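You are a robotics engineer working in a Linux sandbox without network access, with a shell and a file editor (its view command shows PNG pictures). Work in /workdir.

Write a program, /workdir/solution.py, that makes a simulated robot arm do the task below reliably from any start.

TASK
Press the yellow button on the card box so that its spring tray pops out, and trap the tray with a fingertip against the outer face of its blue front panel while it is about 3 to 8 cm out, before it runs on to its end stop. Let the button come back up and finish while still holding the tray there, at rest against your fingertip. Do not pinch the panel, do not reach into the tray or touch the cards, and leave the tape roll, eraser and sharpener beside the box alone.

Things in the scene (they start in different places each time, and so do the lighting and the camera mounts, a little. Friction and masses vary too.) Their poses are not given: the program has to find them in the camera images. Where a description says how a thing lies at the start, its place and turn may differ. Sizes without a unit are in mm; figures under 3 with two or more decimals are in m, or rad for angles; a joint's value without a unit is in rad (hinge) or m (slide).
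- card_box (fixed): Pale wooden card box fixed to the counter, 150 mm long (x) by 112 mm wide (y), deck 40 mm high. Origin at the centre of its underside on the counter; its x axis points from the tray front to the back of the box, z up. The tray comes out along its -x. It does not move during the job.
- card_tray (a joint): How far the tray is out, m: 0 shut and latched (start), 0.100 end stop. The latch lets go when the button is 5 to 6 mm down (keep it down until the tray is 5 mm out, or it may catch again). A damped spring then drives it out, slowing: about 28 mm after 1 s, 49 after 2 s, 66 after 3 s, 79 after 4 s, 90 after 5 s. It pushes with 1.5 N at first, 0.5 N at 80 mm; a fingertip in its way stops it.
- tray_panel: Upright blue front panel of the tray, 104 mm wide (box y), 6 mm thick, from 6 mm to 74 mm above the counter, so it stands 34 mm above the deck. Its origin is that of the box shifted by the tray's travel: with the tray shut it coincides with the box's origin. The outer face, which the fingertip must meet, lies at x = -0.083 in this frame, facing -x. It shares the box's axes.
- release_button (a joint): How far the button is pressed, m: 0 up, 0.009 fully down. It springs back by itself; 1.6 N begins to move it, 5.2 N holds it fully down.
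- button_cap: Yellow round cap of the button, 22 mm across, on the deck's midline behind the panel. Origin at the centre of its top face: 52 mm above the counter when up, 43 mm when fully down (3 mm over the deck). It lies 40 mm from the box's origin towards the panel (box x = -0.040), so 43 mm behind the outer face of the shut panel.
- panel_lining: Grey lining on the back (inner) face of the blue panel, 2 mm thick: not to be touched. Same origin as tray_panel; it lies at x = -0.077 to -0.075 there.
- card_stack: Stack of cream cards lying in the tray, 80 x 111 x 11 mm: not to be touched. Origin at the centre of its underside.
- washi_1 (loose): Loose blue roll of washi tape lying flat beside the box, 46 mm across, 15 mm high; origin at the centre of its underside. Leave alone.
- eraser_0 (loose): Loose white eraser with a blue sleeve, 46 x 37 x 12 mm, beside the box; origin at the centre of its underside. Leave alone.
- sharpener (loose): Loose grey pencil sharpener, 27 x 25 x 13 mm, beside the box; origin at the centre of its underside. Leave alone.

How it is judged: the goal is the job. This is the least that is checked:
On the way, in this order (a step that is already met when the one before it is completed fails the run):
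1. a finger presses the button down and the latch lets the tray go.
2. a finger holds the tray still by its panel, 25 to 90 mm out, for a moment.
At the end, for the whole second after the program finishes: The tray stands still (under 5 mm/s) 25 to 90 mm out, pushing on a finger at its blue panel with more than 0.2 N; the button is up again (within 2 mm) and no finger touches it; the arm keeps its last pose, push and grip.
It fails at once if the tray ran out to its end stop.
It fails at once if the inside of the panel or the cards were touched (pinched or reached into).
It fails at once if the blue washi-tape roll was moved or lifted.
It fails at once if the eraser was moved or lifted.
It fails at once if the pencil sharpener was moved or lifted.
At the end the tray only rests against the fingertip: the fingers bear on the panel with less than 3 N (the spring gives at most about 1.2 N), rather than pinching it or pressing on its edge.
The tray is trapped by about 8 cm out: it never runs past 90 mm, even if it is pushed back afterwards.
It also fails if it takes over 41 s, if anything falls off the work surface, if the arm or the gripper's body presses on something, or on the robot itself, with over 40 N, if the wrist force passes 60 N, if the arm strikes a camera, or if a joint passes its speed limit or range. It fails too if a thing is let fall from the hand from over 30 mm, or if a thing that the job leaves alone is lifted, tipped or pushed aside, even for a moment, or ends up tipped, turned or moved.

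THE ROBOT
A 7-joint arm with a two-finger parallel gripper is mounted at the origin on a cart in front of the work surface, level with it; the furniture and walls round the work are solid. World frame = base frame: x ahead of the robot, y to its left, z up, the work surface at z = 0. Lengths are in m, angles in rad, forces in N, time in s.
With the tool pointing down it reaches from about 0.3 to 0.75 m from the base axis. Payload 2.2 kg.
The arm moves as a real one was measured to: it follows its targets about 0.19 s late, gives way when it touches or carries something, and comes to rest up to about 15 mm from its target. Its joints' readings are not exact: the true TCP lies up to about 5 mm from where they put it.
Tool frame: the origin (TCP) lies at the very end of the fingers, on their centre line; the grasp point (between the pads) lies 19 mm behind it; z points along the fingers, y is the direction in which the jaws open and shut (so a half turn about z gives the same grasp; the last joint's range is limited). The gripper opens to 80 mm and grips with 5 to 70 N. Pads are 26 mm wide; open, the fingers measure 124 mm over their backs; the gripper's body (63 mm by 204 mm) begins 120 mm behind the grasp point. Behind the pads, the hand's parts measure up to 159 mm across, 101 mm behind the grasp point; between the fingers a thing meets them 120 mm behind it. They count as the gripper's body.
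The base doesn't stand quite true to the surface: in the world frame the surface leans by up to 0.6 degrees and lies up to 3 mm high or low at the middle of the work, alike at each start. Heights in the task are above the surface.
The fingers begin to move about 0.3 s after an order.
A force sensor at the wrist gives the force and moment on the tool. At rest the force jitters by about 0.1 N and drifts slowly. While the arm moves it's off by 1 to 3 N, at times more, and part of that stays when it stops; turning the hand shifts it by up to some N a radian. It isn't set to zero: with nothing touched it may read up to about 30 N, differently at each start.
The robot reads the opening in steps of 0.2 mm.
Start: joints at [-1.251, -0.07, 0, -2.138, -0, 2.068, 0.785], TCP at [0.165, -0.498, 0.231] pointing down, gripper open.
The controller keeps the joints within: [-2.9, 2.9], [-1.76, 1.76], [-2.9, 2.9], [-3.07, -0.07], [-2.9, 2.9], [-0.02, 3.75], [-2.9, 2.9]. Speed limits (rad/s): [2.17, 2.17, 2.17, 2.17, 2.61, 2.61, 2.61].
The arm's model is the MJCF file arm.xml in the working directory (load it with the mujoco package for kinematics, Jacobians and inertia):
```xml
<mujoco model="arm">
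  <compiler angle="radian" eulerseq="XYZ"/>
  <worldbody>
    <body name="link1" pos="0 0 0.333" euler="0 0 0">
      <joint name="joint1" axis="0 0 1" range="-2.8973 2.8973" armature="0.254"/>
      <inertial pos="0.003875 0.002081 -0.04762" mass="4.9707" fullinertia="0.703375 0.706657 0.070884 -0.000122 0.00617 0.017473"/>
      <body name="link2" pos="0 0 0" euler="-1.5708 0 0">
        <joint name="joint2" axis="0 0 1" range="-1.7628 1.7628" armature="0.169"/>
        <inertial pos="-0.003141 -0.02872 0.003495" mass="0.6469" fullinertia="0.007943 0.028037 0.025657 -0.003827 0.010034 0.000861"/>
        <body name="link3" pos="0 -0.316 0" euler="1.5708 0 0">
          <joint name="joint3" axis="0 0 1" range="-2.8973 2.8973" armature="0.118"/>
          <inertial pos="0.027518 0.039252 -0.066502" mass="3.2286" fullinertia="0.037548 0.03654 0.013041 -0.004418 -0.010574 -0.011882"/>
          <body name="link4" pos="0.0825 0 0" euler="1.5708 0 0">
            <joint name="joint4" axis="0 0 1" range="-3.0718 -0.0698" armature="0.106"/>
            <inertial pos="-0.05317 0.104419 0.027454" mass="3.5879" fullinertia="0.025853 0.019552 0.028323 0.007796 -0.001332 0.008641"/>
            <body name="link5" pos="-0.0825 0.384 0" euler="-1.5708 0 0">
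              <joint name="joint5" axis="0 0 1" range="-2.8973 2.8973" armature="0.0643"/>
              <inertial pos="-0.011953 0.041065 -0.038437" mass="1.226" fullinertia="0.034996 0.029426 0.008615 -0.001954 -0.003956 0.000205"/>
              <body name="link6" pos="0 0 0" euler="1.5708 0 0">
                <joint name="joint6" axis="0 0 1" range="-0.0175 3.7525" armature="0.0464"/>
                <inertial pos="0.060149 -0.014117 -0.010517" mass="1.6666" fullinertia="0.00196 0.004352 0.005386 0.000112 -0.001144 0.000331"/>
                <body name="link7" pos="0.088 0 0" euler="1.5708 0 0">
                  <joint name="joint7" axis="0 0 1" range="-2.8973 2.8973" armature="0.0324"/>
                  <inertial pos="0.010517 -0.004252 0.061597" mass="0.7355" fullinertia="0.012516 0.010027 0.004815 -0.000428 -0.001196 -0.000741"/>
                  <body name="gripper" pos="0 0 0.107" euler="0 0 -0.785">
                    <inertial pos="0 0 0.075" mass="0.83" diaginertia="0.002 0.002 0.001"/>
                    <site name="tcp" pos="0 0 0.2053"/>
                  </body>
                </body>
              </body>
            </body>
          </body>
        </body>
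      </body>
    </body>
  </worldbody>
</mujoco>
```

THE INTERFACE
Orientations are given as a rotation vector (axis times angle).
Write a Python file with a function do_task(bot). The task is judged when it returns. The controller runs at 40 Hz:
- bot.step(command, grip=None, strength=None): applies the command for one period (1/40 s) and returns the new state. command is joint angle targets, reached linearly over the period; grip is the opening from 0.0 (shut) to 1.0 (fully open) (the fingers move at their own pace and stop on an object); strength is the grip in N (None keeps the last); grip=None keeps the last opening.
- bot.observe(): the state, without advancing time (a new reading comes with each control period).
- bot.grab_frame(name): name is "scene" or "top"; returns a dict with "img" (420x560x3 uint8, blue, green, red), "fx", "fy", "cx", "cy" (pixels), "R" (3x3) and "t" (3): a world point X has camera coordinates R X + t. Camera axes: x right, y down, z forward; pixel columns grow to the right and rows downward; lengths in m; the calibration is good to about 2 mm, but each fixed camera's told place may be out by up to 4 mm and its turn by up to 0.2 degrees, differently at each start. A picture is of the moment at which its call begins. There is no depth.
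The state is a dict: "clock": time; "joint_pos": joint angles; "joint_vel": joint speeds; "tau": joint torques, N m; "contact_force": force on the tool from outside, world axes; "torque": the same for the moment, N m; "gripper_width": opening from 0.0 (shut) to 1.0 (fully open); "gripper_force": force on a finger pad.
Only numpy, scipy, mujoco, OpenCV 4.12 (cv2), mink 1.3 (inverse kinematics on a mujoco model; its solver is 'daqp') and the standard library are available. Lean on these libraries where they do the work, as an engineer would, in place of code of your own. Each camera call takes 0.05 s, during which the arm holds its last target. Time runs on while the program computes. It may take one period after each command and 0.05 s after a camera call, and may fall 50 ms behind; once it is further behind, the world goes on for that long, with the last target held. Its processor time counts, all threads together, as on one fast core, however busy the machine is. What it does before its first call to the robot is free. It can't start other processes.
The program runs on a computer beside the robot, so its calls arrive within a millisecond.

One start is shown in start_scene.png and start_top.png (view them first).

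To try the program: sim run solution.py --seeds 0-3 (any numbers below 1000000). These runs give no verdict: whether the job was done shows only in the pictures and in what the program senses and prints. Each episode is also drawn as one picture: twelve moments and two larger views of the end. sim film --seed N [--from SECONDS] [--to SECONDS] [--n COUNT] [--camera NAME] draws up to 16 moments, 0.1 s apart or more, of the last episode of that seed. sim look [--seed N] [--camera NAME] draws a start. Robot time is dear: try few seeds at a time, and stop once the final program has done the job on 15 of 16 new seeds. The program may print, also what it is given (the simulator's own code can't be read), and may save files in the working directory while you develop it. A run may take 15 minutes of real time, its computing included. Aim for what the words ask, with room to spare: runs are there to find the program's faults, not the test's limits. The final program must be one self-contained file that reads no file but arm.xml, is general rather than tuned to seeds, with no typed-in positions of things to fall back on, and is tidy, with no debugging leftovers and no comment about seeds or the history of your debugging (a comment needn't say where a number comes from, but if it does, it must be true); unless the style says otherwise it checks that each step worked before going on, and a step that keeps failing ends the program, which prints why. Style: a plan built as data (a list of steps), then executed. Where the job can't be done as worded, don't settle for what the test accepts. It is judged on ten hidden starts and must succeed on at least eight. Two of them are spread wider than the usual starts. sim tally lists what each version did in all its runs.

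```bash
cd /workdir; ls -la; sim --help; cat arm.xml | head -5; nproc
```

View /workdir/start_scene.png

View /workdir/start_top.png

```text
total 580
drwxr-xr-x  3 agent agent   4096 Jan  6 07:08 .
drwxr-xr-x 23 root  root    4096 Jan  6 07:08 ..
-rw-r--r--  1 agent agent   2538 Jan  1  1970 arm.xml
drwxr-xr-x  2 agent agent   4096 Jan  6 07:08 pics
-rw-r--r--  1 agent agent 307947 Jan  1  1970 start_scene.png
-rw-r--r--  1 agent agent 265749 Jan  1  1970 start_top.png
usage: sim [-h] {run,look,film,tally} ...

positional arguments:
  {run,look,film,tally}

options:
  -h, --help            show this help message and exit
<mujoco model="arm">
  <compiler angle="radian" eulerseq="XYZ"/>
  <worldbody>
    <body name="link1" pos="0 0 0.333" euler="0 0 0">
      <joint name="joint1" axis="0 0 1" range="-2.8973 2.8973" armature="0.254"/>
4
```

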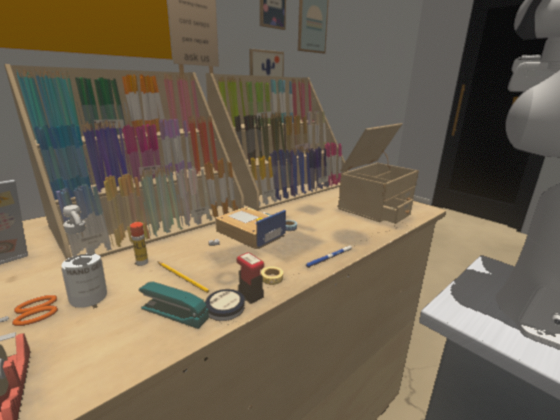

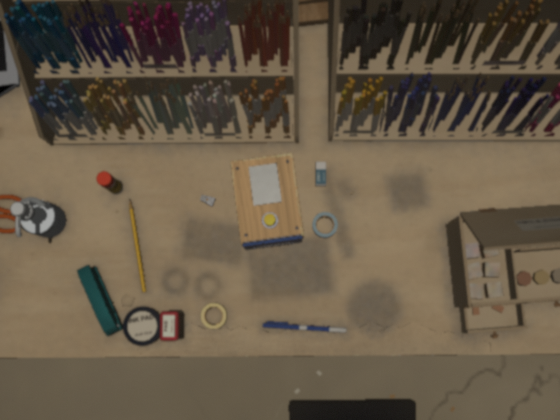

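```bash
cd /workdir; for c in run look film tally; do sim $c --help; done; ls pics; sim look --seed 1; sim look --seed 2 --camera top; ls pics; python -c "import matplotlib; print('mpl')"
```

```text
usage: sim run [-h] [--seeds SEEDS] [--film] program

positional arguments:
  program

options:
  -h, --help     show this help message and exit
  --seeds SEEDS
  --film
usage: sim look [-h] [--seed SEED] [--camera CAMERA]

options:
  -h, --help       show this help message and exit
  --seed SEED
  --camera CAMERA
usage: sim film [-h] [--seed SEED] [--from START] [--to STOP] [--n N]
                [--camera CAMERA]

options:
  -h, --help       show this help message and exit
  --seed SEED
  --from START
  --to STOP
  --n N
  --camera CAMERA
usage: sim tally [-h] [program]

positional arguments:
  program

options:
  -h, --help  show this help message and exit
picture: /workdir/pics/look_1.png
picture: /workdir/pics/look_2.png
look_1.png
look_2.png
Traceback (most recent call last):
  File "<string>", line 1, in <module>
    import matplotlib; print('mpl')
    ^^^^^^^^^^^^^^^^^
ModuleNotFoundError: No module named 'matplotlib'
```

View /workdir/pics/look_1.png

View /workdir/pics/look_2.png

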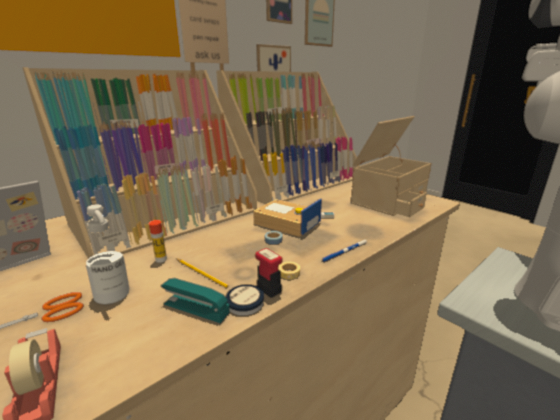

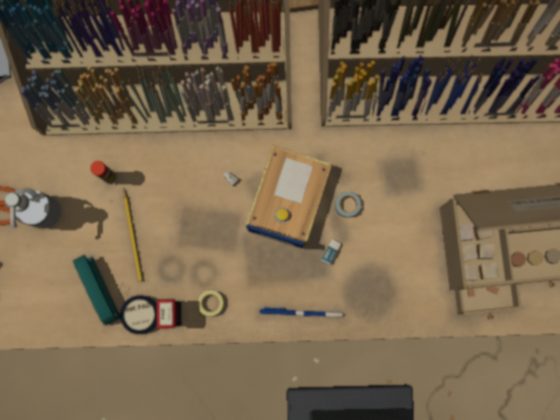

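```bash
cd /workdir; mkdir -p data; cat > grab.py <<'E'
import pickle, os, numpy as np
def do_task(bot):
    s=bot.observe()
    fr={n:bot.grab_frame(n) for n in ("scene","top")}
    k=len(os.listdir('/workdir/data'))
    import time
    name='/workdir/data/f_%d.pkl'%(int(abs(fr['top']['t'][0])*1e8)%1000000)
    pickle.dump((fr,s),open(name,'wb'))
    print(name)
    np.set_printoptions(precision=4,suppress=True)
    for n,f in fr.items():
        print(n,f['fx'],f['fy'],f['cx'],f['cy'],-np.array(f['R']).T@f['t'], np.array(f['R'])[2])
    print(s)
E
time sim run grab.py --seeds 0-7; ls data pics
```

```text
seed 0: ran (1.4 s)
  peaks (forces smoothed over 0.04 s; joint_speed as a share of its limit): {'wrist_N': 0.07, 'joint_speed': 0.0}
  printed:
    /workdir/data/f_616117.pkl
    scene 319.012416592538 319.012416592538 283.69853351660265 209.67595578221284 [-0.035   0.6659  0.3698] [ 0.6761 -0.635  -0.3737]
    top 772.6833730117227 772.6833730117227 289.6618749592803 220.0919608380706 [0.3792 0.1673 1.3644] [ 0.1364  0.0008 -0.9906]
    {'clock': 0.0, 'joint_pos': array([-1.251 , -0.0689,  0.    , -2.1394, -0.    ,  2.0679,  0.785 ]), 'joint_vel': array([-0.0008,  0.001 , -0.0007,  0.0004,  0.0004,  0.0005, -0.    ]), 'tau': array([ -0.2614, -28.1939,  -0.327 ,  22.9699,   0.5569,   2.4993,
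             0.0271]), 'contact_force': array([  5.3141,  10.0462, -16.8167]), 'torque': array([ 0.3305, -0.0132,  0.0938]), 'gripper_force': 0.0, 'gripper_width': 0.9994285714285713}
seed 1: ran (1.4 s)
  peaks (forces smoothed over 0.04 s; joint_speed as a share of its limit): {'wrist_N': 0.07, 'joint_speed': 0.0}
  printed:
    /workdir/data/f_868580.pkl
    scene 319.012416592538 319.012416592538 283.69853351660265 209.67595578221284 [-0.0197  0.6836  0.3746] [ 0.6956 -0.6103 -0.3789]
    top 772.6833730117227 772.6833730117227 289.6618749592803 220.0919608380706 [0.3815 0.1559 1.3615] [ 0.1118 -0.0055 -0.9937]
    {'clock': 0.0, 'joint_pos': array([-1.251 , -0.0689,  0.    , -2.1394,  0.    ,  2.0679,  0.785 ]), 'joint_vel': array([-0.0007,  0.0012,  0.0006,  0.0009,  0.0005,  0.    ,  0.0002]), 'tau': array([ -0.2604, -28.1867,  -0.3235,  22.9784,   0.5633,   2.502 ,
             0.027 ]), 'contact_force': array([ 1.4498, -9.6968, -4.3396]), 'torque': array([ 0.0269, -0.0177,  0.0242]), 'gripper_force': 0.0, 'gripper_width': 0.9994285714285713}
seed 2: ran (1.4 s)
  peaks (forces smoothed over 0.04 s; joint_speed as a share of its limit): {'wrist_N': 0.07, 'joint_speed': 0.0}
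  printed:
    /workdir/data/f_171569.pkl
    scene 319.012416592538 319.012416592538 283.69853351660265 209.67595578221284 [-0.0391  0.6639  0.3803] [ 0.6831 -0.6209 -0.3844]
    top 772.6833730117227 772.6833730117227 289.6618749592803 220.0919608380706 [0.3658 0.1493 1.388 ] [ 0.1318  0.0047 -0.9913]
    {'clock': 0.0, 'joint_pos': array([-1.251 , -0.0689,  0.    , -2.1394, -0.    ,  2.0679,  0.785 ]), 'joint_vel': array([ 0.0003,  0.0015,  0.0003, -0.0001,  0.0004, -0.0003, -0.    ]), 'tau': array([ -0.2615, -28.1933,  -0.3343,  22.9698,   0.5589,   2.4998,
             0.0193]), 'contact_force': array([ -0.3988,  -3.5969, -14.4634]), 'torque': array([ 0.0761, -0.2147,  0.0493]), 'gripper_force': 0.0, 'gripper_width': 0.9994285714285713}
seed 3: ran (1.4 s)
  peaks (forces smoothed over 0.04 s; joint_speed as a share of its limit): {'wrist_N': 0.07, 'joint_speed': 0.0}
  printed:
    /workdir/data/f_408450.pkl
    scene 319.012416592538 319.012416592538 283.69853351660265 209.67595578221284 [-0.0302  0.6751  0.3846] [ 0.6922 -0.6155 -0.377 ]
    top 772.6833730117227 772.6833730117227 289.6618749592803 220.0919608380706 [0.3813 0.1487 1.3835] [ 0.1193  0.0061 -0.9928]
    {'clock': 0.0, 'joint_pos': array([-1.251 , -0.0689, -0.    , -2.1394,  0.    ,  2.0679,  0.785 ]), 'joint_vel': array([-0.0001,  0.0017, -0.0002,  0.    ,  0.0001, -0.0009, -0.0001]), 'tau': array([ -0.2542, -28.1902,  -0.3305,  22.9632,   0.5587,   2.5039,
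             0.0285]), 'contact_force': array([4.7782, 0.0692, 0.619 ]), 'torque': array([-0.0076, -0.0666,  0.0318]), 'gripper_force': 0.0, 'gripper_width': 0.9994285714285713}
seed 4: ran (1.4 s)
  peaks (forces smoothed over 0.04 s; joint_speed as a share of its limit): {'wrist_N': 0.07, 'joint_speed': 0.0}
  printed:
    /workdir/data/f_333587.pkl
    scene 319.012416592538 319.012416592538 283.69853351660265 209.67595578221284 [-0.0236  0.6865  0.3944] [ 0.6748 -0.6222 -0.3969]
    top 772.6833730117227 772.6833730117227 289.6618749592803 220.0919608380706 [0.3833 0.1544 1.359 ] [ 0.1383 -0.0066 -0.9904]
    {'clock': 0.0, 'joint_pos': array([-1.251 , -0.0689,  0.    , -2.1394,  0.    ,  2.0679,  0.785 ]), 'joint_vel': array([-0.0003,  0.001 , -0.0004,  0.0005,  0.0003, -0.0006, -0.0001]), 'tau': array([ -0.259 , -28.1991,  -0.3332,  22.9711,   0.5554,   2.5092,
             0.0176]), 'contact_force': array([-11.9922,  -1.0835,  -3.5812]), 'torque': array([-0.0448,  0.3244,  0.1086]), 'gripper_force': 0.0, 'gripper_width': 0.9994285714285713}
seed 5: ran (1.4 s)
  peaks (forces smoothed over 0.04 s; joint_speed as a share of its limit): {'wrist_N': 0.07, 'joint_speed': 0.0}
  printed:
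    /workdir/data/f_303038.pkl
    scene 319.012416592538 319.012416592538 283.69853351660265 209.67595578221284 [-0.0291  0.6922  0.372 ] [ 0.7063 -0.6198 -0.3421]
    top 772.6833730117227 772.6833730117227 289.6618749592803 220.0919608380706 [0.3568 0.1549 1.3882] [ 0.1436 -0.0015 -0.9896]
    {'clock': 0.0, 'joint_pos': array([-1.251 , -0.0689,  0.    , -2.1394,  0.    ,  2.0679,  0.785 ]), 'joint_vel': array([-0.0005,  0.0007,  0.0001,  0.0003,  0.0004, -0.0013, -0.0005]), 'tau': array([ -0.256 , -28.2008,  -0.3266,  22.9599,   0.5541,   2.498 ,
             0.03  ]), 'contact_force': array([  2.2292, -11.791 ,  -2.3307]), 'torque': array([-0.7955, -0.0734, -0.3681]), 'gripper_force': 0.0, 'gripper_width': 0.9994285714285713}
seed 6: ran (1.4 s)
  peaks (forces smoothed over 0.04 s; joint_speed as a share of its limit): {'wrist_N': 0.07, 'joint_speed': 0.0}
  printed:
    /workdir/data/f_436819.pkl
    scene 319.012416592538 319.012416592538 283.69853351660265 209.67595578221284 [-0.018   0.692   0.3957] [ 0.681  -0.6282 -0.3763]
    top 772.6833730117227 772.6833730117227 289.6618749592803 220.0919608380706 [0.3655 0.1356 1.3877] [ 0.1288  0.0081 -0.9916]
    {'clock': 0.0, 'joint_pos': array([-1.251 , -0.0689,  0.    , -2.1394, -0.    ,  2.0679,  0.785 ]), 'joint_vel': array([-0.0001,  0.0009, -0.0003,  0.0006,  0.0002, -0.0007, -0.0001]), 'tau': array([ -0.2529, -28.1871,  -0.3267,  22.9712,   0.5509,   2.5034,
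             0.0219]), 'contact_force': array([-5.1749, 13.4222,  1.4803]), 'torque': array([ 0.4255,  0.2056, -0.3749]), 'gripper_force': 0.0, 'gripper_width': 0.9994285714285713}
seed 7: ran (1.4 s)
  peaks (forces smoothed over 0.04 s; joint_speed as a share of its limit): {'wrist_N': 0.07, 'joint_speed': 0.0}
  printed:
    /workdir/data/f_96007.pkl
    scene 319.012416592538 319.012416592538 283.69853351660265 209.67595578221284 [-0.0484  0.6709  0.3679] [ 0.7066 -0.6227 -0.336 ]
    top 772.6833730117227 772.6833730117227 289.6618749592803 220.0919608380706 [0.3833 0.1659 1.3578] [ 0.1171 -0.0249 -0.9928]
    {'clock': 0.0, 'joint_pos': array([-1.251 , -0.0689,  0.    , -2.1394,  0.    ,  2.0679,  0.785 ]), 'joint_vel': array([-0.0001,  0.0013,  0.0004, -0.    ,  0.0003, -0.0002, -0.0004]), 'tau': array([ -0.2467, -28.1983,  -0.3386,  22.9778,   0.5549,   2.4915,
             0.0276]), 'contact_force': array([ 2.8314, -9.4166,  1.0228]), 'torque': array([-0.2294, -0.0717, -0.0769]), 'gripper_force': 0.0, 'gripper_width': 0.9994285714285713}
8 run
data:
f_171569.pkl
f_303038.pkl
f_333587.pkl
f_408450.pkl
f_436819.pkl
f_616117.pkl
f_868580.pkl
f_96007.pkl

pics:
look_1.png
look_2.png

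real	0m8.963s
user	0m0.027s
sys	0m0.004s
```

```bash
cd /workdir; i=0; for n in 616117 868580 171569 408450 333587 303038 436819 96007; do mv data/f_$n.pkl data/s$i.pkl; i=$((i+1)); done
cat > mont.py <<'E'
import pickle,cv2,numpy as np
T=[];S=[];F=[]
for i in range(8):
    fr,s=pickle.load(open(f'data/s{i}.pkl','rb'))
    F.append(fr['top']['img'])
    T.append(cv2.resize(fr['top']['img'][120:290,195:365],None,fx=2.8,fy=2.8,interpolation=cv2.INTER_CUBIC))
    S.append(cv2.resize(fr['scene']['img'][170:280,200:360],None,fx=3,fy=3,interpolation=cv2.INTER_CUBIC))
g=lambda L:np.vstack([np.hstack(L[:4]),np.hstack(L[4:])])
cv2.imwrite('pics/mt.png',g(T));cv2.imwrite('pics/ms.png',g(S))
E
python mont.py
```

View /workdir/pics/mt.png

View /workdir/pics/ms.png

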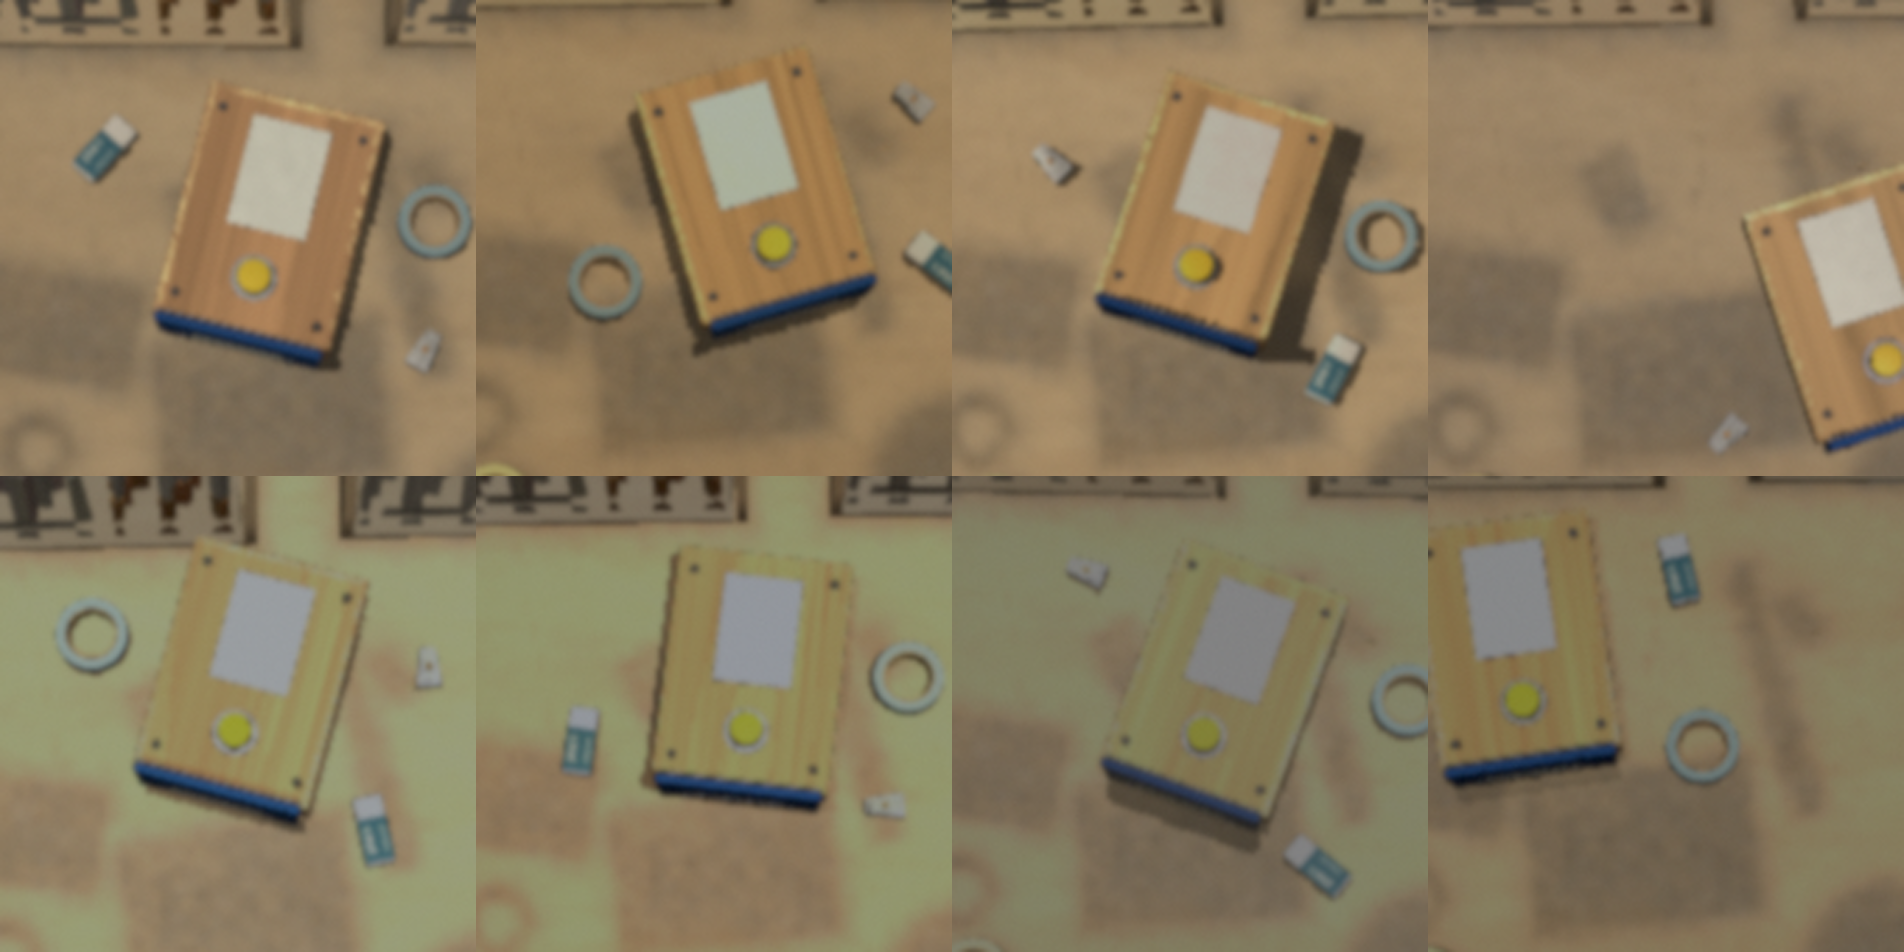

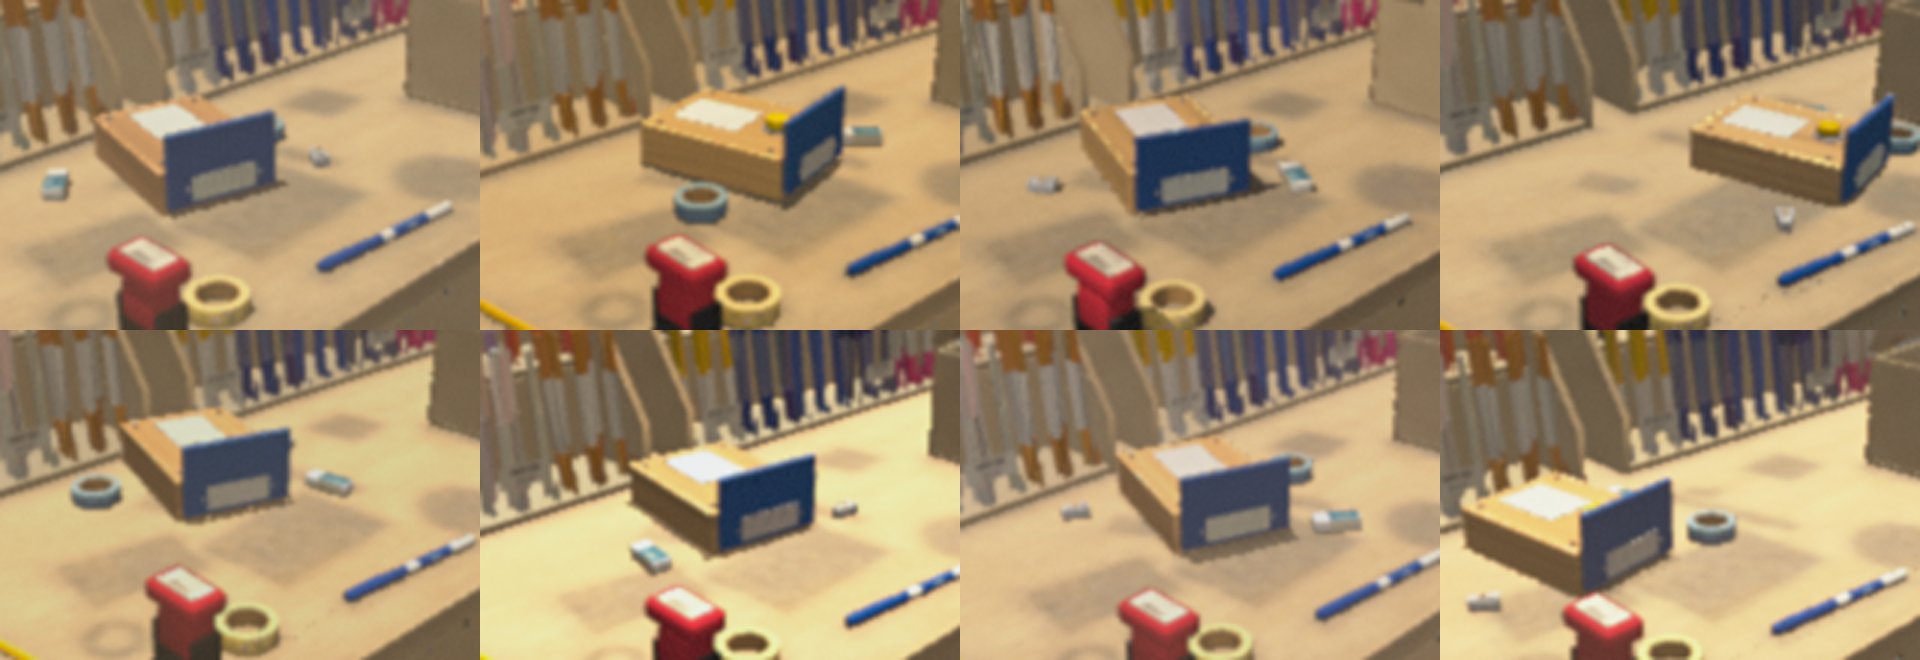

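```bash
cd /workdir; cat > col.py <<'E'
import pickle,cv2,numpy as np
A=[];B=[];C=[]
for i in range(8):
    fr,s=pickle.load(open(f'data/s{i}.pkl','rb'))
    im=fr['top']['img'].astype(np.float32)+4
    b,g,r=cv2.split(im)
    blue=(b-r)/(b+r); yel=(np.minimum(r,g)-b)/(np.minimum(r,g)+b)
    A.append(np.clip(np.dstack([blue*2,yel*1.3,yel*1.3])*255,0,255).astype(np.uint8)[90:370,100:480])
    im=fr['scene']['img'].astype(np.float32)+4
    b,g,r=cv2.split(im)
    blue=(b-r)/(b+r)
    B.append(cv2.resize(np.clip(np.dstack([blue*2+.5]*3)*255,0,255).astype(np.uint8)[160:290,190:380],None,fx=2,fy=2))
g=lambda L:np.vstack([np.hstack(L[:4]),np.hstack(L[4:])])
cv2.imwrite('pics/mt.png',np.vstack([g(A),g(B)]))
fr,s=pickle.load(open('data/s2.pkl','rb'))
def bp(f,u,v,z):
    R=np.array(f['R']);c=-R.T@f['t'];d=R.T@[(u-f['cx'])/f['fx'],(v-f['cy'])/f['fy'],1];return (c+d*(z-c[2])/d[2]).round(3)
f=fr['top']
for n,p in dict(button=(282,214,.052),edge=(280,345,0),rack=(280,128,0),sew=(455,310,.1),sewlid=(445,203,.2),stamp=(168,312,.07)).items(): print(n,bp(f,*p))
E
python col.py
```

View /workdir/pics/mt.png

```text
button [0.555 0.169 0.052]
edge [0.327 0.179 0.   ]
rack [0.722 0.169 0.   ]
sew [ 0.379 -0.113  0.1  ]
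sewlid [ 0.543 -0.087  0.2  ]
stamp [0.39  0.366 0.07 ]
```

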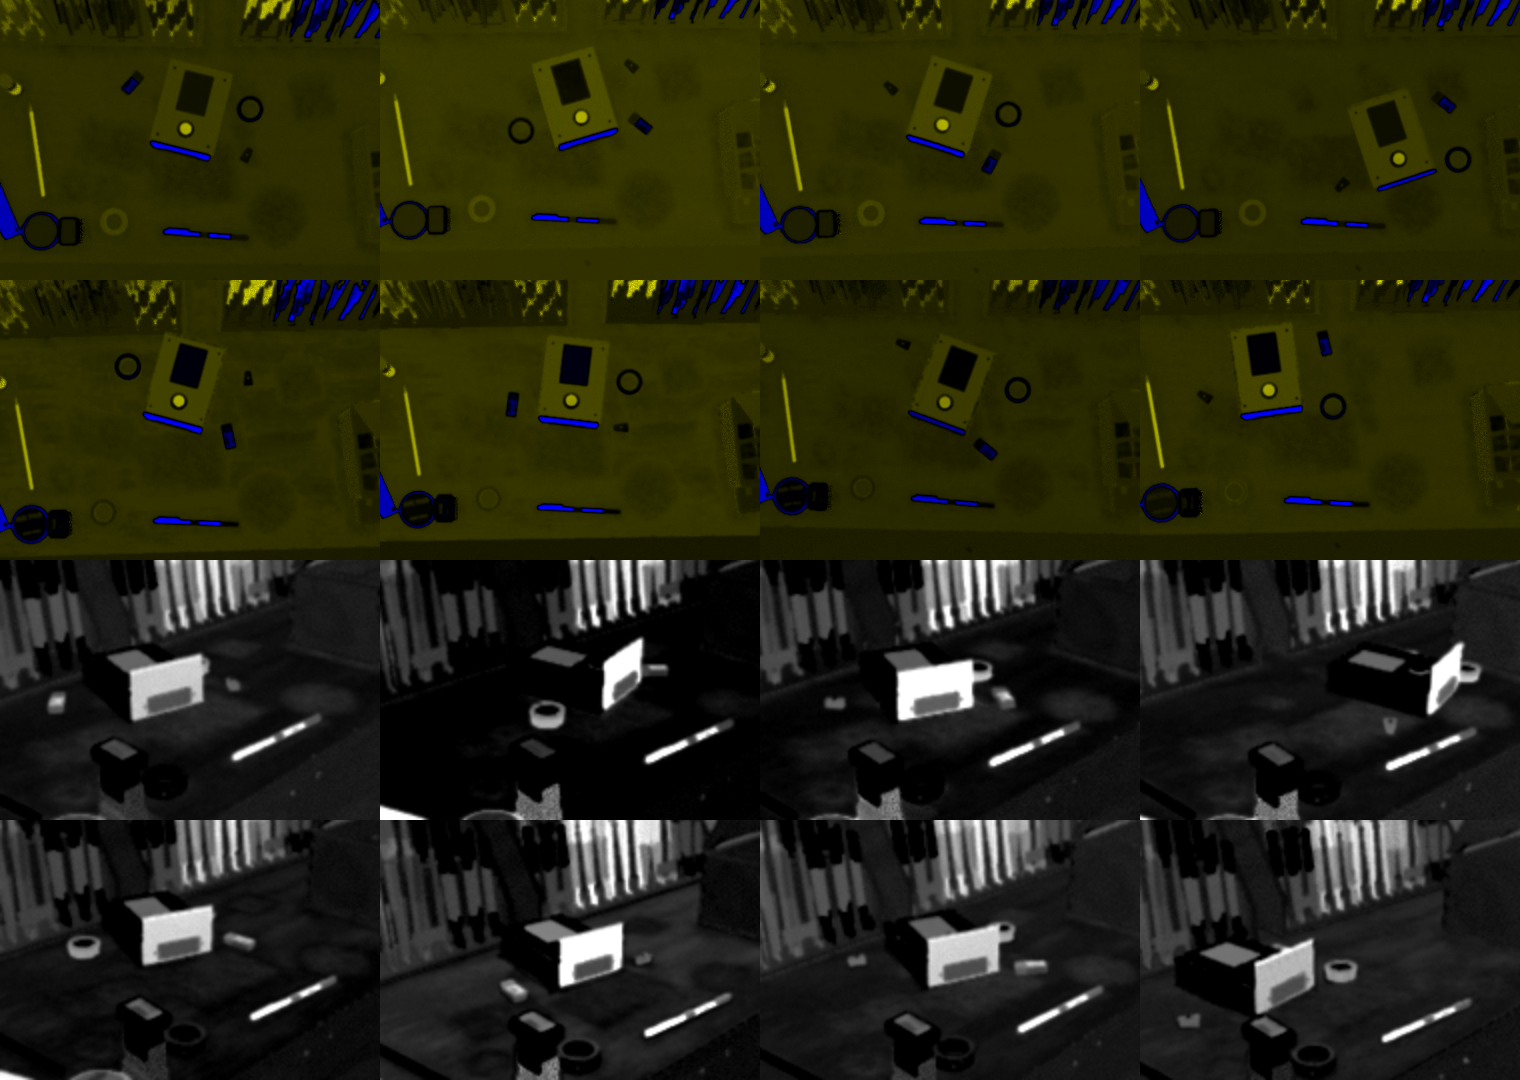

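```bash
cd /workdir; cat > solution.py <<'E'
"""Pop the card box's spring tray and trap it against a fingertip.

The open jaws straddle the blue panel, lined up with the tray's travel. The rear
finger presses the button while the front finger already stands in the tray's
way, so the tray is caught however fast it runs. The hand then rises off the
button and the tray stays resting against the front fingertip.
"""
from collections import deque
from dataclasses import dataclass
from itertools import product
from typing import Callable

import cv2
import mink
import mujoco
import numpy as np
from scipy.ndimage import map_coordinates
from scipy.optimize import least_squares, minimize
from scipy.spatial.transform import Rotation, Slerp

# The box, in its own frame (m).
BUTTON = np.array([-0.040, 0.0, 0.052])
BUTTON_RADIUS = 0.011
DECK_HEIGHT = 0.040
PANEL_FACE = -0.083
PANEL_CORNERS = np.array(list(product((PANEL_FACE, -0.077), (-0.052, 0.052), (0.006, 0.074))))

# The robot.
PERIOD = 1 / 40
LAG_PERIODS = 8
JAW_GAP = 0.080
TRIM_GAIN = 0.05
TRIM_LIMIT = np.array([0.03, 0.03, 0.03, 0.1, 0.1, 0.1])

# The job. Places are those of the inner edge of the rear fingertip.
LEAN = np.radians(7)
TRAVEL_HEIGHT = 0.36
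CLEAR_HEIGHT = 0.12
READY_HEIGHT = 0.066
HOLD_HEIGHT = 0.064
PRESS_X = BUTTON[0] - 0.004
HOLD_X = PRESS_X - 0.010
PRESS_OFFSETS = ((0.0, 0.0), (-0.008, 0.0), (0.008, 0.0))
PRESS_SPEED = 0.015
PRESS_FORCE = 9.0
BUMP_FORCE = 15.0
RELEASED_TRAVEL = 0.012
TRAP_RANGE = (0.030, 0.080)


class StepFailed(Exception):
    """A step did not have its intended effect."""


# ---------------------------------------------------------------- vision

class View:
    """One calibrated picture, with colour maps that do not depend on brightness."""

    def __init__(self, frame):
        self.rotation = np.asarray(frame["R"])
        self.translation = np.asarray(frame["t"])
        self.focal = np.array([frame["fx"], frame["fy"]])
        self.centre = np.array([frame["cx"], frame["cy"]])
        self.position = -self.rotation.T @ self.translation
        blue, green, red = cv2.split(frame["img"].astype(np.float32) + 4)
        warm = np.minimum(red, green)
        self.blueness = (blue - red) / (blue + red)
        self.yellowness = (warm - blue) / (warm + blue)

    def project(self, points):
        local = points @ self.rotation.T + self.translation
        return local[..., :2] / local[..., 2:] * self.focal + self.centre

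    def point_at_height(self, pixel, height):
        ray = self.rotation.T @ np.append((pixel - self.centre) / self.focal, 1)
        return self.position + ray * (height - self.position[2]) / ray[2]

    def metres_per_pixel(self, point):
        return np.linalg.norm(point - self.position) / self.focal[0]

    def blueness_at(self, pixels):
        return map_coordinates(self.blueness, [pixels[..., 1], pixels[..., 0]], order=1, mode="nearest")

    def outline_contrast(self, corners):
        """How much bluer it is just inside the hull of these pixels than just outside."""
        start = cv2.convexHull(corners.astype(np.float32))[:, 0]
        edge = np.roll(start, -1, axis=0) - start
        length = np.linalg.norm(edge, axis=1)
        inward = 1.3 * (edge[:, ::-1] * [-1, 1]) / length[:, None]
        points = start + np.linspace(0.04, 0.96, 20)[:, None, None] * edge
        inside, outside = self.blueness_at(np.array([points + inward, points - inward]))
        return np.average((inside - outside).mean(axis=0), weights=length)


@dataclass
class Box:
    """The box's pose: where its button is, and its turn about the vertical."""
    button: np.ndarray
    yaw: float

    @property
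    def turn(self):
        return Rotation.from_euler("z", self.yaw)

    def to_world(self, points):
        return self.turn.apply(np.asarray(points) - BUTTON) + self.button

    def panel(self, travel=0.0):
        return self.to_world(PANEL_CORNERS - [travel, 0, 0])


def yellow_spots(top, count=12):
    """World points of the best button-sized yellow discs in the top view."""
    radius = BUTTON_RADIUS / top.metres_per_pixel(top.point_at_height(top.centre, BUTTON[2]))
    reach = int(1.7 * radius)
    offsets = np.mgrid[-reach:reach + 1, -reach:reach + 1]
    distance = np.hypot(*offsets)
    template = np.clip(radius + 0.5 - distance, 0, 1).astype(np.float32)
    match = cv2.matchTemplate(top.yellowness, template, cv2.TM_CCOEFF_NORMED)
    spots = []
    for _ in range(count):
        _, score, _, (column, row) = cv2.minMaxLoc(match)
        cv2.circle(match, (column, row), reach, -1, cv2.FILLED)
        patch = top.yellowness[row:row + 2 * reach + 1, column:column + 2 * reach + 1]
        inner, outer = np.median(patch[distance < radius]), np.median(patch[distance > radius])
        if score < 0.5 or inner - outer < 0.1:
            continue
        weight = np.clip(patch - (inner + outer) / 2, 0, (inner - outer) / 3) * (distance < radius + 2)
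        pixel = np.array([column, row]) + reach + (offsets[::-1] * weight).sum(axis=(1, 2)) / weight.sum()
        spots.append(top.point_at_height(pixel, BUTTON[2]))
    return spots


def fit_outline(view, corners_for, start, step):
    """Refine the parameters of a panel outline; returns them and the outline's contrast."""
    simplex = start + np.vstack([np.zeros(len(step)), np.diag(step)])
    fit = minimize(lambda p: -view.outline_contrast(corners_for(p)), start, method="Nelder-Mead",
                   options={"initial_simplex": simplex, "xatol": 0.02, "fatol": 1e-4})
    return fit.x, -fit.fun


def box_from_above(top):
    """The box is the yellow disc that has the blue panel standing beside it."""
    candidates = [Box(spot, yaw) for spot in yellow_spots(top) for yaw in np.radians(np.arange(-180, 180, 3))]
    if not candidates:
        raise StepFailed("no yellow button in the top view")
    rough = max(candidates, key=lambda box: top.outline_contrast(top.project(box.panel())))
    (yaw, *_), contrast = fit_outline(
        top, lambda p: top.project(Box(rough.button, np.radians(p[0])).panel()) + p[1:],
        np.array([np.degrees(rough.yaw), 0, 0]), [2, 1, 1])
    if contrast < 0.15:
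        raise StepFailed("no blue panel beside any yellow button in the top view")
    return Box(rough.button, np.radians(yaw))


def panel_image_shift(scene, box):
    """Pixels by which the shut panel appears away from where the box's pose puts it."""
    corners = scene.project(box.panel())
    shifts = np.array(list(product(range(-10, 11, 2), repeat=2)), float)
    rough = max(shifts, key=lambda shift: scene.outline_contrast(corners + shift))
    shift, contrast = fit_outline(scene, lambda p: corners + p, rough, [1, 1])
    if contrast < 0.1:
        raise StepFailed("the scene view does not show the panel where the top view does")
    return shift


def locate_box(top, scene):
    """Triangulate the box from both views; returns it and the scene view's leftover pixel error."""
    box = box_from_above(top)
    panel = box.panel().mean(axis=0)
    button_pixel = top.project(box.button)
    panel_pixel = scene.project(panel) + panel_image_shift(scene, box)

    def misfit(move):
        top_error = (top.project(box.button + move) - button_pixel) * top.metres_per_pixel(panel)
        scene_error = (scene.project(panel + move) - panel_pixel) * scene.metres_per_pixel(panel)
        return np.concatenate([top_error / 0.004, scene_error / 0.003, [move[2] / 0.002]])

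    move = least_squares(misfit, np.zeros(3)).x
    return Box(box.button + move, box.yaw), panel_pixel - scene.project(panel + move)


def tray_travel(scene, box, image_shift):
    """How far the tray is out, from the panel's outline in the scene view."""
    travels = np.arange(-0.004, 0.106, 0.001)
    shut, out = box.panel(), box.turn.apply([-1.0, 0.0, 0.0])
    outlines = scene.project(shut + travels[:, None, None] * out) + image_shift
    contrasts = [scene.outline_contrast(corners) for corners in outlines]
    if max(contrasts) < 0.05:
        raise StepFailed("the panel is not visible in the scene view")
    return travels[np.argmax(contrasts)]


# ---------------------------------------------------------------- arm

class Arm:
    """Cartesian control of the inner edge of the rear fingertip, jaws open.

    The arm rests off its targets, so a slow integrator trims the commanded pose
    until the measured pose meets the wanted one.
    """
    TIP = np.array([0.0, JAW_GAP / 2, 0.0])

    def __init__(self, bot):
        model = mujoco.MjModel.from_xml_path("arm.xml")
        self.measured = mink.Configuration(model)
        self.commanded = mink.Configuration(model)
        self.limits = [mink.ConfigurationLimit(model), mink.VelocityLimit(
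            model, {model.joint(i).name: 1.5 for i in range(model.njnt)})]
        self.pose_task = mink.FrameTask("tcp", "site", position_cost=1.0, orientation_cost=0.5)
        self.posture_task = mink.PostureTask(model, cost=[0, 0, 0.02, 0, 0, 0, 0])
        self.bot = bot
        self.read(bot.observe())
        self.commanded.update(self.state["joint_pos"])
        self.posture_task.set_target_from_configuration(self.commanded)
        self.trim = np.zeros(6)
        self.wanted = deque([(self.position, self.rotation)] * LAG_PERIODS, maxlen=LAG_PERIODS)

    def read(self, state):
        self.state = state
        self.measured.update(state["joint_pos"])
        tcp = self.measured.get_transform_frame_to_world("tcp", "site")
        self.position = tcp.apply(self.TIP)
        self.rotation = Rotation.from_matrix(tcp.rotation().as_matrix())
        self.force = np.asarray(state["contact_force"])

    def step(self, position, rotation, trim_axes=1.0):
        due_position, due_rotation = self.wanted[0]
        error = np.concatenate([due_position - self.position, (due_rotation * self.rotation.inv()).as_rotvec()])
        self.trim = np.clip(self.trim + TRIM_GAIN * trim_axes * error, -TRIM_LIMIT, TRIM_LIMIT)
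        self.wanted.append((position, rotation))
        turn = Rotation.from_rotvec(self.trim[3:]) * rotation
        self.pose_task.set_target(mink.SE3.from_rotation_and_translation(
            mink.SO3.from_matrix(turn.as_matrix()), position + self.trim[:3] - turn.apply(self.TIP)))
        velocity = mink.solve_ik(self.commanded, [self.pose_task, self.posture_task], PERIOD, "daqp",
                                 damping=1e-6, limits=self.limits)
        self.commanded.integrate_inplace(velocity, PERIOD)
        self.read(self.bot.step(self.commanded.q, grip=1.0))

    def hold(self, seconds, trim_axes=0.0):
        """Keep the wanted pose; returns the mean force meanwhile."""
        forces = []
        for _ in range(round(seconds / PERIOD)):
            self.step(*self.wanted[-1], trim_axes)
            forces.append(self.force)
        return np.mean(forces, axis=0)

    def move(self, position, rotation, seconds, trim_axes=1.0):
        """Move smoothly in a straight line; backs off and fails on meeting something."""
        start, start_rotation = self.wanted[-1]
        turning = Slerp([0, 1], Rotation.concatenate([start_rotation, rotation]))
        for phase in np.linspace(0, 1, round(seconds / PERIOD) + 1)[1:]:
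            share = min(1.0, phase ** 3 * (10 - 15 * phase + 6 * phase ** 2))
            self.step(start + share * (position - start), turning(share), trim_axes)

    def settle(self, tolerance, timeout=2.0):
        """Wait until the fingertip has stayed within tolerance of the wanted place."""
        errors = deque([np.inf] * 5, maxlen=5)
        for _ in range(round(timeout / PERIOD)):
            self.step(*self.wanted[-1])
            errors.append(np.linalg.norm(self.position - self.wanted[-1][0]))
            if max(errors) < tolerance:
                return
        raise StepFailed(f"the fingertip rests {1000 * errors[-1]:.0f} mm from its target")
E
cat > vis.py <<'E'
import pickle,glob,time,numpy as np,solution as S,sys
np.set_printoptions(precision=4,suppress=True)
for f in sorted(glob.glob('data/s*.pkl')):
    fr,s=pickle.load(open(f,'rb'))
    t=time.process_time()
    top,sc=S.View(fr['top']),S.View(fr['scene'])
    b,sh=S.locate_box(top,sc); t1=time.process_time()
    d=S.tray_travel(sc,b,sh); t2=time.process_time()
    b0=S.box_from_above(top)
    print(f,b.button,round(np.degrees(b.yaw),1),'move',((b.button-b0.button)*1e3).round(1),'sh',sh.round(1),'d',round(d,3),'n',len(S.yellow_spots(top)),'c %.2f %.2f'%(top.outline_contrast(top.project(b0.panel())),sc.outline_contrast(sc.project(b.panel())+sh)),'t %.2f %.3f'%(t1-t,t2-t1), S.panel_image_shift(top,b0).round(1))
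E
python vis.py
```

```text
data/s0.pkl [0.5599 0.1739 0.0514] -14.0 move [-3.3 -1.9 -0.6] sh [0.8 0.6] d 0.0 n 5 c 0.35 0.26 t 0.16 0.012 [ 0.6 -0.2]
data/s1.pkl [0.5517 0.1301 0.0515] 16.1 move [-0.1  1.1 -0.5] sh [-0.1  0.5] d 0.0 n 5 c 0.38 0.44 t 0.14 0.008 [-0.5 -0.6]
data/s2.pkl [0.5512 0.17   0.0504] -20.0 move [-2.7  1.5 -1.6] sh [0.2 1.7] d -0.001 n 4 c 0.33 0.38 t 0.12 0.013 [ 0.1 -1.6]
data/s3.pkl [0.4925 0.0407 0.0516] 17.5 move [ 1.5  1.9 -0.4] sh [-0.5  0.3] d 0.0 n 5 c 0.42 0.42 t 0.15 0.012 [-0.2 -0.5]
data/s4.pkl [0.5851 0.165  0.0525] -18.0 move [2.  0.7 0.5] sh [-0.4 -0.5] d 0.0 n 5 c 0.32 0.28 t 0.12 0.011 [ 0.6 -0.6]
data/s5.pkl [0.5718 0.153  0.0521] -8.4 move [2.9 2.5 0.1] sh [-0.8 -0.2] d 0.0 n 3 c 0.31 0.32 t 0.11 0.013 [ 0.5 -0.3]
data/s6.pkl [0.555  0.1567 0.0523] -19.7 move [1.7 0.7 0.3] sh [-0.4 -0.4] d 0.0 n 5 c 0.21 0.25 t 0.14 0.011 [ 0.8 -0.2]
data/s7.pkl [0.5721 0.2372 0.0511] 7.1 move [-1.9  0.2 -0.9] sh [0.3 0.9] d 0.0 n 6 c 0.33 0.25 t 0.13 0.011 [ 0.8 -0.2]
```

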